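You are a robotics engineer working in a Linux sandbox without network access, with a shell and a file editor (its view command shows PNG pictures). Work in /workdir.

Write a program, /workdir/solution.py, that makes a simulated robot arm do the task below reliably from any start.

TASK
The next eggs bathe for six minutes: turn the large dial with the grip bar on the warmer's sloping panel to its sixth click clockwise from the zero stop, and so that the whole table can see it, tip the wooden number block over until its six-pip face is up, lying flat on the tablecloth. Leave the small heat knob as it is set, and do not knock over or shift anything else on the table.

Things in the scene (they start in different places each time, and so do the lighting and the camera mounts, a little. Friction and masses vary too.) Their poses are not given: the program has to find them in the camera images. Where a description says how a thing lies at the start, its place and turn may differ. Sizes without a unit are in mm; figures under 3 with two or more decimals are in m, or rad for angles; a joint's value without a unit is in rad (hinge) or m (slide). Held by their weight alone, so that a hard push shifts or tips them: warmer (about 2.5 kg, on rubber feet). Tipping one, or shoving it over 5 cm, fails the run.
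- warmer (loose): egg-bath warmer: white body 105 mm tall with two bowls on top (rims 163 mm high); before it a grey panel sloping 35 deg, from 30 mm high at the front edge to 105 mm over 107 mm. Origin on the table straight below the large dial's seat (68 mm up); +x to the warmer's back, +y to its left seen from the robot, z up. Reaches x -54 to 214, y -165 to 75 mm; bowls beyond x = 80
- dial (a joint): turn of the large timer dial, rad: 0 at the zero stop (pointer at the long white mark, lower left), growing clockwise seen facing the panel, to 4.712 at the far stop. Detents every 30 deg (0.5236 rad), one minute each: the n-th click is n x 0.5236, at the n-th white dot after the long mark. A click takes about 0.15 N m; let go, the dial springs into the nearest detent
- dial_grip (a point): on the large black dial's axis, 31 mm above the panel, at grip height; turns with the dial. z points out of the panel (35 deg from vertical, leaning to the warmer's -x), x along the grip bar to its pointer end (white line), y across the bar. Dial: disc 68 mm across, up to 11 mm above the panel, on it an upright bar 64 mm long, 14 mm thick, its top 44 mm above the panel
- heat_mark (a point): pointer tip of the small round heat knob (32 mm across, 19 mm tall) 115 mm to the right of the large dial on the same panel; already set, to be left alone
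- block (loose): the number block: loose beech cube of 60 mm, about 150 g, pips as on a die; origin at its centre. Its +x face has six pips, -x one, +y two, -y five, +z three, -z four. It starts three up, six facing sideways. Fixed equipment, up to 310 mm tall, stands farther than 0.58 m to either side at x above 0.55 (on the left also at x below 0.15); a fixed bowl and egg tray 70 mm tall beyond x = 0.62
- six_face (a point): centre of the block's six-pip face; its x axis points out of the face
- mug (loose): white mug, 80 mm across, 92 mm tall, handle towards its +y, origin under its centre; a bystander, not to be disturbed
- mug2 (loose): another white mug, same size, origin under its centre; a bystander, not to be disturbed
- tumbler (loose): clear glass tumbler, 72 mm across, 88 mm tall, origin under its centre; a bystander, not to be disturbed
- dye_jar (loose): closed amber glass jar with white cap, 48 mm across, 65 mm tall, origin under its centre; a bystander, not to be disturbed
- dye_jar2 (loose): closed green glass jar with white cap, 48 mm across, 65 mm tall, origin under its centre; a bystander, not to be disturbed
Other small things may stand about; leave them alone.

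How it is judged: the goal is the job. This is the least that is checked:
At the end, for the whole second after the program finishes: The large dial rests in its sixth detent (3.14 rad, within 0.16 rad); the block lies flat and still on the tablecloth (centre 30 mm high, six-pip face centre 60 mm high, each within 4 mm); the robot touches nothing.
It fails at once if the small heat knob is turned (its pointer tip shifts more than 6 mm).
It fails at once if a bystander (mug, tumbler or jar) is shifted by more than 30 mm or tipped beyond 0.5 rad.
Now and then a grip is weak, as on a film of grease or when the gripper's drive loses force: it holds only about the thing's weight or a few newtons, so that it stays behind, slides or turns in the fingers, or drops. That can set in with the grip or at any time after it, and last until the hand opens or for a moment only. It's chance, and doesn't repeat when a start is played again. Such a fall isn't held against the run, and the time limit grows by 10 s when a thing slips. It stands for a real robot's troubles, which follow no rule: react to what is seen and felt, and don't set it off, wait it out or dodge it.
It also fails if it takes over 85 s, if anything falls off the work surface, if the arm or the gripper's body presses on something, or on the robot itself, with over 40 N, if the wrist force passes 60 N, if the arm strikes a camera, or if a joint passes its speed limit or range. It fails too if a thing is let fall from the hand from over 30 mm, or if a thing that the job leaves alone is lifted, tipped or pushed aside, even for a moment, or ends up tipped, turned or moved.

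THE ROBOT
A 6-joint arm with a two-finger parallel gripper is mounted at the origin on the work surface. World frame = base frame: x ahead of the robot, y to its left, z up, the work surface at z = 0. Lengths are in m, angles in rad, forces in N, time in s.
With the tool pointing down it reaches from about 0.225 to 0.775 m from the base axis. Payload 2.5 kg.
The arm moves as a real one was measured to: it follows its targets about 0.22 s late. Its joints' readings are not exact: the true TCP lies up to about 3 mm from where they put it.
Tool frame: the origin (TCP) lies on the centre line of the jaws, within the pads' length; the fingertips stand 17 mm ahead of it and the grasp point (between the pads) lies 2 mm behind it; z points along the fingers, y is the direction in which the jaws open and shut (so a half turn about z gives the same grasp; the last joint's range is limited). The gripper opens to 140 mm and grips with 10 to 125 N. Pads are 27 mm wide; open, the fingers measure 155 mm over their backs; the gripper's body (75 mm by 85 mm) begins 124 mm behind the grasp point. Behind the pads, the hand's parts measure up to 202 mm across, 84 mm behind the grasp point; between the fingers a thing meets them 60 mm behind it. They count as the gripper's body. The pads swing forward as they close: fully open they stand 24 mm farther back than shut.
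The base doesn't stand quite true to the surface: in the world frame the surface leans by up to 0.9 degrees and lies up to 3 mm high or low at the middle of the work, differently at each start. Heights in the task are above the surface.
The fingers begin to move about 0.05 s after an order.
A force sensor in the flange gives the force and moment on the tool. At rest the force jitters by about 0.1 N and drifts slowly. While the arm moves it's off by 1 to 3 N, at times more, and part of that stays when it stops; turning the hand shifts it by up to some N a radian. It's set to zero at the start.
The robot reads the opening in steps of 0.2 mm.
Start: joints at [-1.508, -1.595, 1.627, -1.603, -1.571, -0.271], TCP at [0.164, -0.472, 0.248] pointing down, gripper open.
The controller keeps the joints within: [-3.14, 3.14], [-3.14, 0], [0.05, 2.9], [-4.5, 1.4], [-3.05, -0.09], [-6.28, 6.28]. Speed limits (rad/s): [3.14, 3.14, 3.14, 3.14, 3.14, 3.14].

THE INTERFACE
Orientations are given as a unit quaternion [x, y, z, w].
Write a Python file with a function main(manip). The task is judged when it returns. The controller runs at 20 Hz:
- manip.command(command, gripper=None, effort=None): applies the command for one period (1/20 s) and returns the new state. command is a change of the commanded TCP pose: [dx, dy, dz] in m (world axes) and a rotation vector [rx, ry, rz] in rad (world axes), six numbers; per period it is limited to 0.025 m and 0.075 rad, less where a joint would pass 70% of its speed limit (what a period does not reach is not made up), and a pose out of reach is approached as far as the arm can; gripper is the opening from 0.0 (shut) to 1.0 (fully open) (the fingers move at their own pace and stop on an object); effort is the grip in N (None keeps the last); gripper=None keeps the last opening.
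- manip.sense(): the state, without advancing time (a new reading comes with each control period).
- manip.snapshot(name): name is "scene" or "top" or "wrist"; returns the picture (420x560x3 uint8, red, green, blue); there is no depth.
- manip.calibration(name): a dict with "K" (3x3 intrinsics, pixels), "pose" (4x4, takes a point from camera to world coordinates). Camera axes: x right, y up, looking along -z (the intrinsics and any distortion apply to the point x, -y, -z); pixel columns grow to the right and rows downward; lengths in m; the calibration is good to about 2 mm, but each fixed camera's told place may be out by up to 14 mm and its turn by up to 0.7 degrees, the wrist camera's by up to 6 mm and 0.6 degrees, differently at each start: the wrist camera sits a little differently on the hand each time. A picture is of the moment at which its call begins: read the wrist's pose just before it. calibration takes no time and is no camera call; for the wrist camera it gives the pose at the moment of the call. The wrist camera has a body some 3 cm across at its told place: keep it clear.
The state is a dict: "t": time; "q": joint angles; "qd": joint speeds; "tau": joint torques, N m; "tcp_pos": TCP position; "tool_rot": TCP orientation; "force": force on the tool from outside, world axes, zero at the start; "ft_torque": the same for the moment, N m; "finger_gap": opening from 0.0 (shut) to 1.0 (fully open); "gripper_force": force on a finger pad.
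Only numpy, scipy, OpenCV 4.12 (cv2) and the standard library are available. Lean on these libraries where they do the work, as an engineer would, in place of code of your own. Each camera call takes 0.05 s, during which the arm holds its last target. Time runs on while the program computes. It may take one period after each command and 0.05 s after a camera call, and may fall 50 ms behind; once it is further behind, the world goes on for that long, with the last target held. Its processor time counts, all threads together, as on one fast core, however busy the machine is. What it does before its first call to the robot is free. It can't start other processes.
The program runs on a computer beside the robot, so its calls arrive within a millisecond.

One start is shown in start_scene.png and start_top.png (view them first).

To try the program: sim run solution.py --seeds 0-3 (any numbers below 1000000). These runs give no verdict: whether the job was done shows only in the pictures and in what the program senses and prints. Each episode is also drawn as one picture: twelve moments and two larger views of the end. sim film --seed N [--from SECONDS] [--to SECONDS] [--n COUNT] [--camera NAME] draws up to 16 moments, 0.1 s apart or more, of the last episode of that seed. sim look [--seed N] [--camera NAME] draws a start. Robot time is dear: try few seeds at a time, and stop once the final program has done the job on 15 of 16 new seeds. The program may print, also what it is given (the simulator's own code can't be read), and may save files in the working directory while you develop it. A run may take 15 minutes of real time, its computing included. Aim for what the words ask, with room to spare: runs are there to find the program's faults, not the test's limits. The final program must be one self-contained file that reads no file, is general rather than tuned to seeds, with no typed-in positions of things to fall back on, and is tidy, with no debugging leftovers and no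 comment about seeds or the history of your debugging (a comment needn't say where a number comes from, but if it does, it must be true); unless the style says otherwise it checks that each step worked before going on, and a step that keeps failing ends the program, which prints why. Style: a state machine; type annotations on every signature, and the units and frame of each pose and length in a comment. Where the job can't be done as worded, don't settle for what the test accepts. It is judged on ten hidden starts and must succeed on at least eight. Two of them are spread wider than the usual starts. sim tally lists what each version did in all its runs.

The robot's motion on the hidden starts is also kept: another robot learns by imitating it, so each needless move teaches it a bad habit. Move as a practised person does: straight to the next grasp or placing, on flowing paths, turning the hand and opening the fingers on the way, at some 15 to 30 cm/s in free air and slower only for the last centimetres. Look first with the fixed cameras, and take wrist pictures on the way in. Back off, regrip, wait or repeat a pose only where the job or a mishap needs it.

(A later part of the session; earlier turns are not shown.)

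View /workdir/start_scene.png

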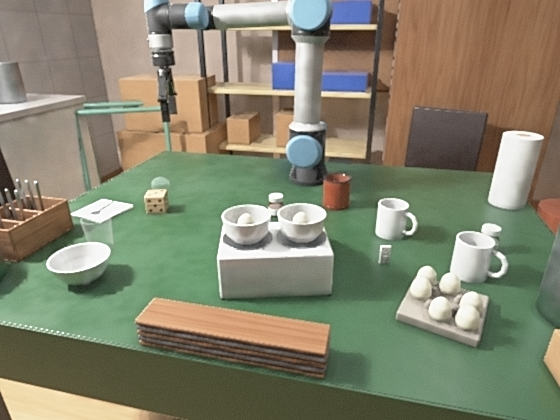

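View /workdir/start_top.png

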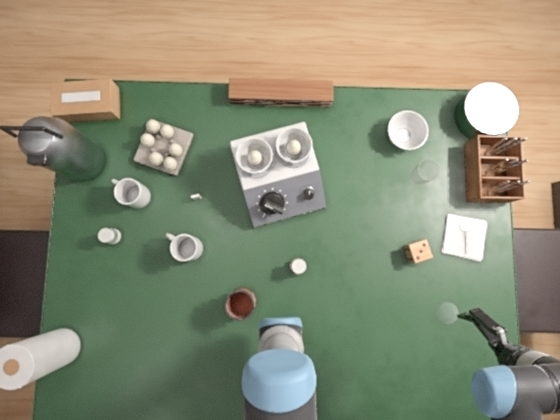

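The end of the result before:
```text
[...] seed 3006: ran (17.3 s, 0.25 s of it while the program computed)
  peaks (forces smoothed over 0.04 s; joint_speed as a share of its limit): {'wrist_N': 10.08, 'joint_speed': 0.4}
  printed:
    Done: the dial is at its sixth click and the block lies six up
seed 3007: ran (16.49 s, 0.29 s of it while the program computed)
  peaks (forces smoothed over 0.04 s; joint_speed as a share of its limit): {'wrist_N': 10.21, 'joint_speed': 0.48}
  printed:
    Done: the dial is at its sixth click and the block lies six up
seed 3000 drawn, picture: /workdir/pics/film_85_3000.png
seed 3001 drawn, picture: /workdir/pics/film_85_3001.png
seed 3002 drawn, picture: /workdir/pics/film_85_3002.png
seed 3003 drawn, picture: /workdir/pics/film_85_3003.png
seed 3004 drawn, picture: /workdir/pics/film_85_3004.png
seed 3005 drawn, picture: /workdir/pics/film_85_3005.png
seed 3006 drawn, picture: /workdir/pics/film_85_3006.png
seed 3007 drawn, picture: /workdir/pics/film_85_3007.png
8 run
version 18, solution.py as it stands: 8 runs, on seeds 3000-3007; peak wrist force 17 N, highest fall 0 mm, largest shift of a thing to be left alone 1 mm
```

```bash
cd /workdir && sim run solution.py --seeds 3008-3015 | grep -v drawn; sim tally | tail -1; cat fin.py; python3 -c "
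import cv2;print(cv2.imread('pics/film_85_3000.png').shape)"; ls -t pics | head -9
```

```text
seed 3008: ran (16.25 s, 0.25 s of it while the program computed)
  peaks (forces smoothed over 0.04 s; joint_speed as a share of its limit): {'wrist_N': 17.65, 'joint_speed': 0.46}
  printed:
    Done: the dial is at its sixth click and the block lies six up
seed 3009: ran (17.62 s, 0.42 s of it while the program computed)
  peaks (forces smoothed over 0.04 s; joint_speed as a share of its limit): {'wrist_N': 12.15, 'joint_speed': 0.46}
  printed:
    Done: the dial is at its sixth click and the block lies six up
seed 3010: ran (16.36 s, 0.26 s of it while the program computed)
  peaks (forces smoothed over 0.04 s; joint_speed as a share of its limit): {'wrist_N': 11.79, 'joint_speed': 0.41}
  printed:
    Done: the dial is at its sixth click and the block lies six up
seed 3011: ran (17.08 s, 0.38 s of it while the program computed)
  peaks (forces smoothed over 0.04 s; joint_speed as a share of its limit): {'wrist_N': 13.76, 'joint_speed': 0.55}
  printed:
    Done: the dial is at its sixth click and the block lies six up
seed 3012: ran (14.97 s, 0.17 s of it while the program computed)
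  peaks (forces smoothed over 0.04 s; joint_speed as a share of its limit): {'wrist_N': 18.47, 'joint_speed': 0.48}
  printed:
    Done: the dial is at its sixth click and the block lies six up
seed 3013: ran (16.53 s, 0.33 s of it while the program computed)
  peaks (forces smoothed over 0.04 s; joint_speed as a share of its limit): {'wrist_N': 10.27, 'joint_speed': 0.43}
  printed:
    Done: the dial is at its sixth click and the block lies six up
seed 3014: ran (16.52 s, 0.32 s of it while the program computed)
  peaks (forces smoothed over 0.04 s; joint_speed as a share of its limit): {'wrist_N': 10.47, 'joint_speed': 0.57}
  printed:
    Done: the dial is at its sixth click and the block lies six up
seed 3015: ran (15.79 s, 0.34 s of it while the program computed)
  peaks (forces smoothed over 0.04 s; joint_speed as a share of its limit): {'wrist_N': 12.91, 'joint_speed': 0.45}
  printed:
    Done: the dial is at its sixth click and the block lies six up
8 run
version 18, solution.py as it stands: 16 runs, on seeds 3000-3015; peak wrist force 18 N, highest fall 0 mm, largest shift of a thing to be left alone 1 mm
import cv2,glob,numpy as np,subprocess
o=[];W=None
hp=lambda g:(g-cv2.GaussianBlur(g,(0,0),4))
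for s in range(1000,1008):
    top=cv2.imread(f'pics/film_51_{s}.png')[675:,600:]
    f=subprocess.run(f'sim look --seed {s} --camera top',shell=True,capture_output=True,text=True).stdout.split()[-1]
    a=cv2.cvtColor(cv2.imread(f),cv2.COLOR_BGR2GRAY).astype(np.float32);b=cv2.cvtColor(top,cv2.COLOR_BGR2GRAY).astype(np.float32)
    if W is None:
        W=np.float32([[600/560,0,0],[0,450/420,0]])
        for sg in (8,4,2,1): _,W=cv2.findTransformECC(cv2.GaussianBlur(a,(0,0),sg),cv2.GaussianBlur(b,(0,0),sg),W,cv2.MOTION_AFFINE)
    k=cv2.SIFT_create();(k1,d1),(k2,d2)=(k.detectAndCompute(x.astype(np.uint8),None) for x in (a,b))
    m=cv2.BFMatcher(crossCheck=True).match(d1,d2);H,_=cv2.findHomography(np.float32([k1[x.queryIdx].pt for x in m]),np.float32([k2[x.trainIdx].pt for x in m]),cv2.RANSAC,1.5)
    b=cv2.warpPerspective(b,H,(560,420),flags=cv2.WARP_INVERSE_MAP|cv2.INTER_CUBIC)
    o.append(cv2.putText(cv2.resize(np.clip(np.dstack([b,b,a]),0,255).astype(np.uint8)[95:320,80:490],None,fx=2.2,fy=2.2),str(s),(3,262),0,.6,(0,255,255),2))
cv2.imwrite('e0.png',np.vstack([np.hstack(o[i:i+2]) for i in range(0,8,2)]))
(1125, 1200, 3)
film_93_3015.png
film_93_3014.png
film_93_3013.png
film_93_3012.png
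film_93_3011.png
film_93_3010.png
film_93_3009.png
film_93_3008.png
film_85_3007.png
```

```bash
cd /workdir && python3 - <<'E'
import cv2,glob,numpy as np
for j,rng in enumerate((range(3000,3008),range(3008,3016))):
    o=[]
    for s in rng:
        t=cv2.imread(glob.glob(f'pics/film_*_{s}.png')[0])[675:,600:][90:330,100:520]
        o.append(cv2.putText(cv2.resize(t,None,fx=2.2,fy=2.2,interpolation=cv2.INTER_CUBIC),str(s),(3,22),0,.7,(0,255,255),2))
    cv2.imwrite(f'looks/end{j}.png',np.vstack([np.hstack(o[i:i+2]) for i in range(0,8,2)]))
E
```

View /workdir/looks/end0.png

View /workdir/looks/end1.png

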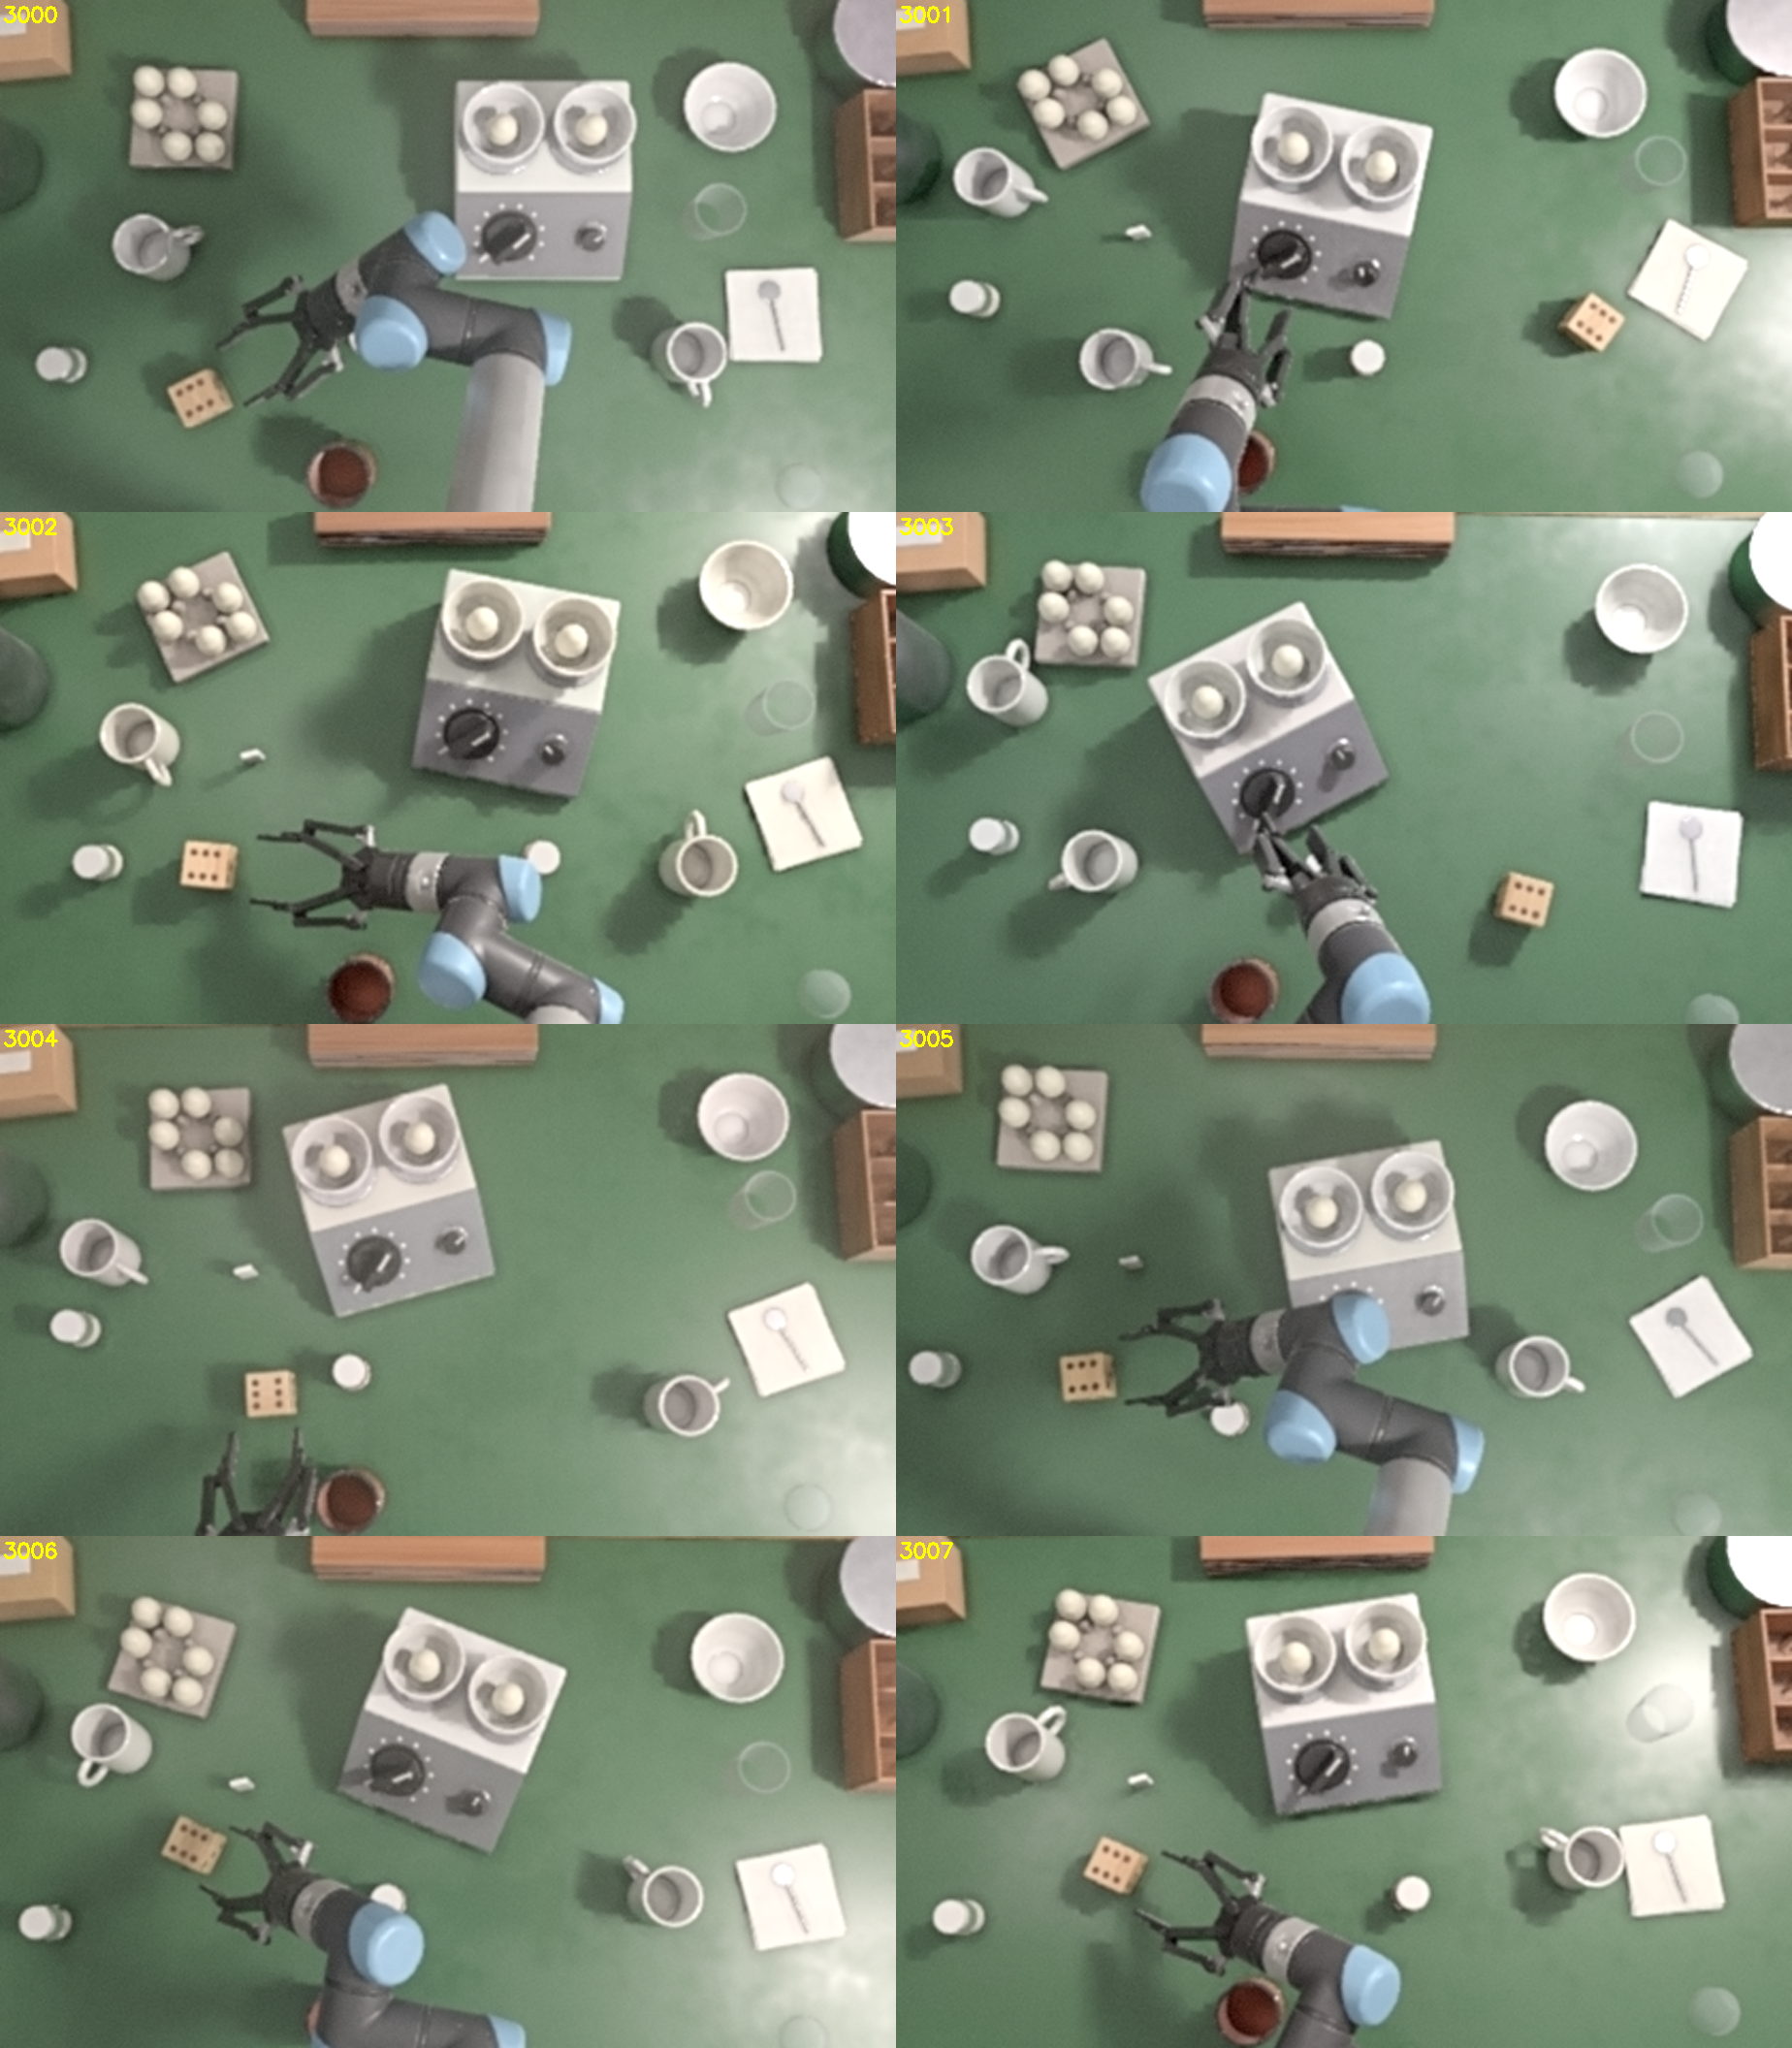

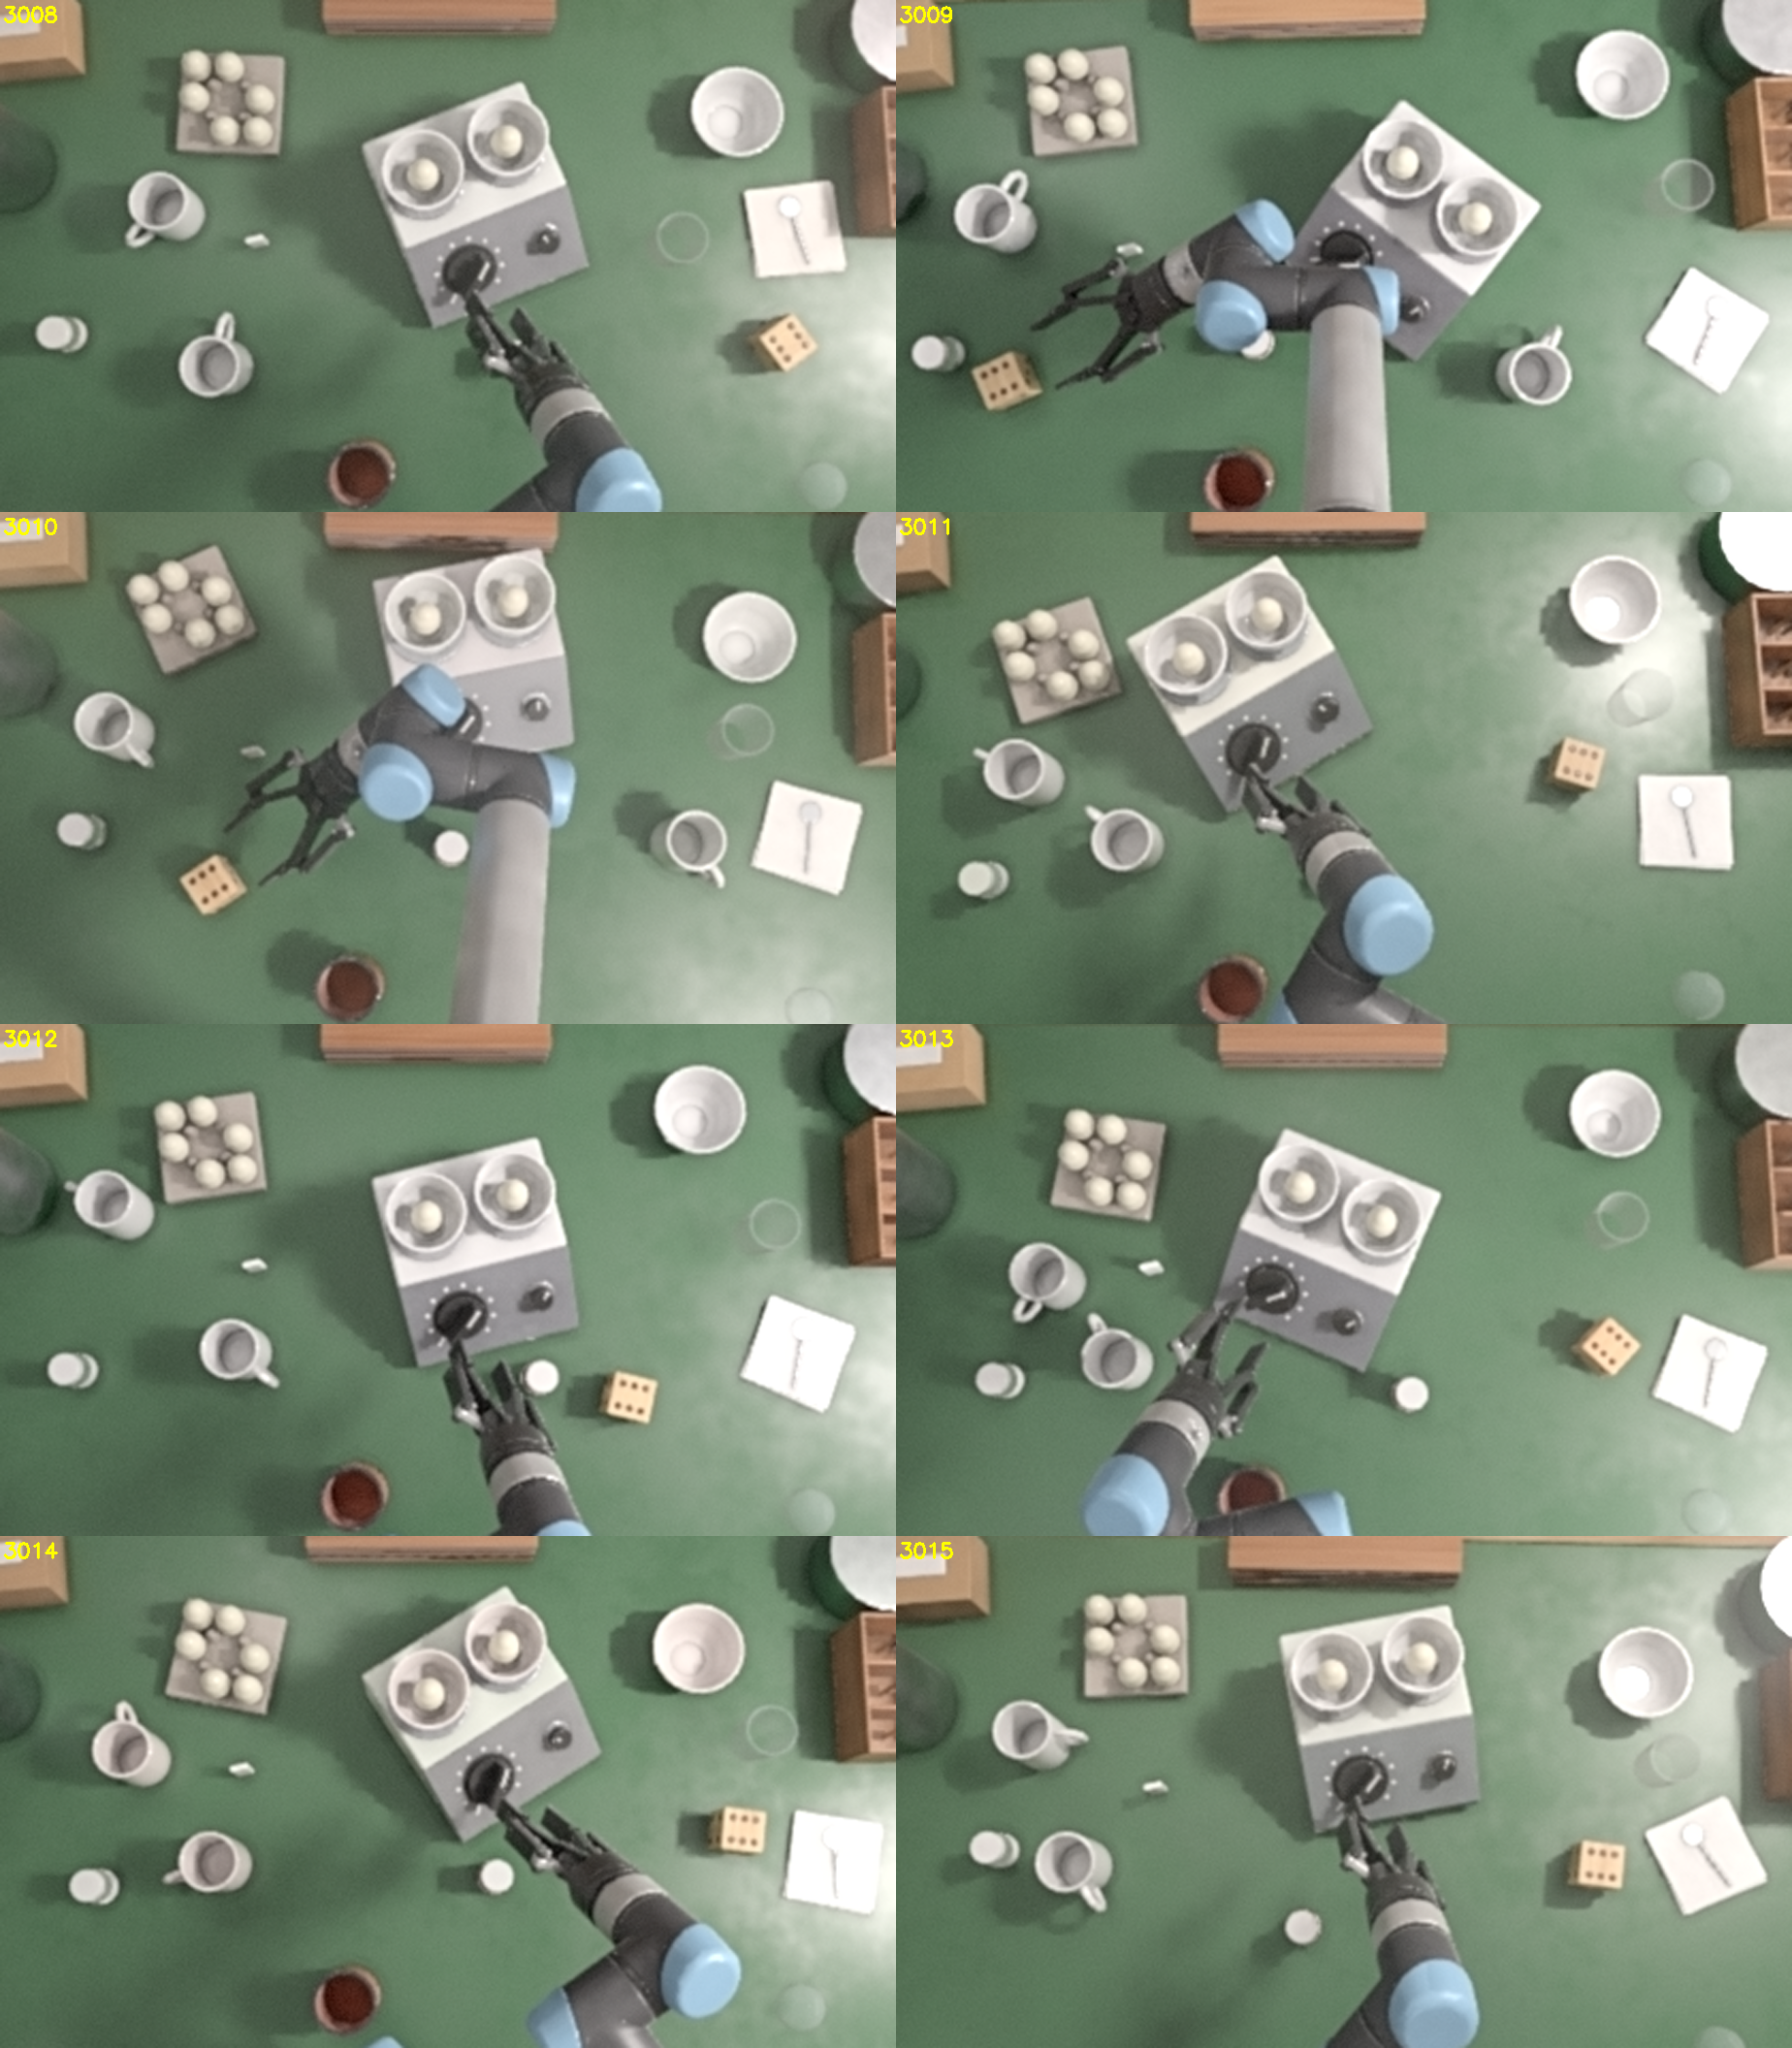

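View /workdir/pics/film_85_3005.png

```bash
cd /workdir && python3 - <<'E'
import ast,re
s=open('solution.py').read();t=ast.parse(s)
print([f.name for f in ast.walk(t) if isinstance(f,ast.FunctionDef) and (f.returns is None or any(a.annotation is None and a.arg not in('self','cls') for a in f.args.args))])
print([n for n in re.findall(r'^([A-Z_]+) =',s,re.M) if len(re.findall(r'\b'+n+r'\b',s))<2])
E
grep -nE "seed|open\(|debug|^import|^from" solution.py; sim tally | tail -1
```

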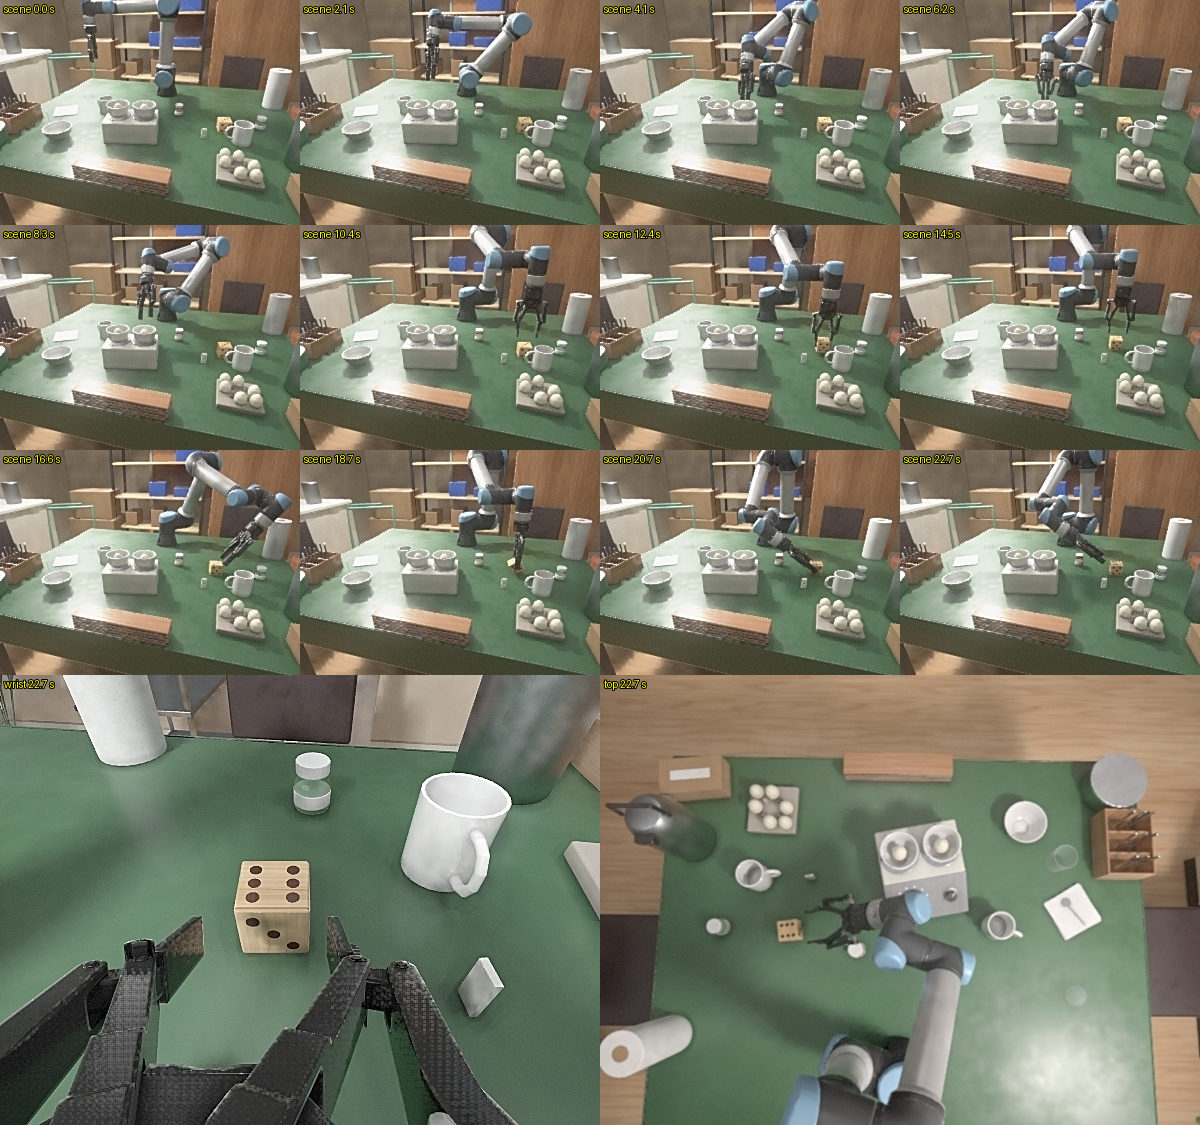

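```text
[]
[]
6:from __future__ import annotations
8:from collections import deque
9:from collections.abc import Callable, Iterator
10:from dataclasses import dataclass, replace
11:from enum import Enum, auto
12:from operator import itemgetter
13:from typing import Any
15:import cv2
16:import numpy as np
17:from scipy.optimize import least_squares
18:from scipy.spatial.transform import Rotation
version 18, solution.py as it stands: 16 runs, on seeds 3000-3015; peak wrist force 18 N, highest fall 0 mm, largest shift of a thing to be left alone 1 mm
```

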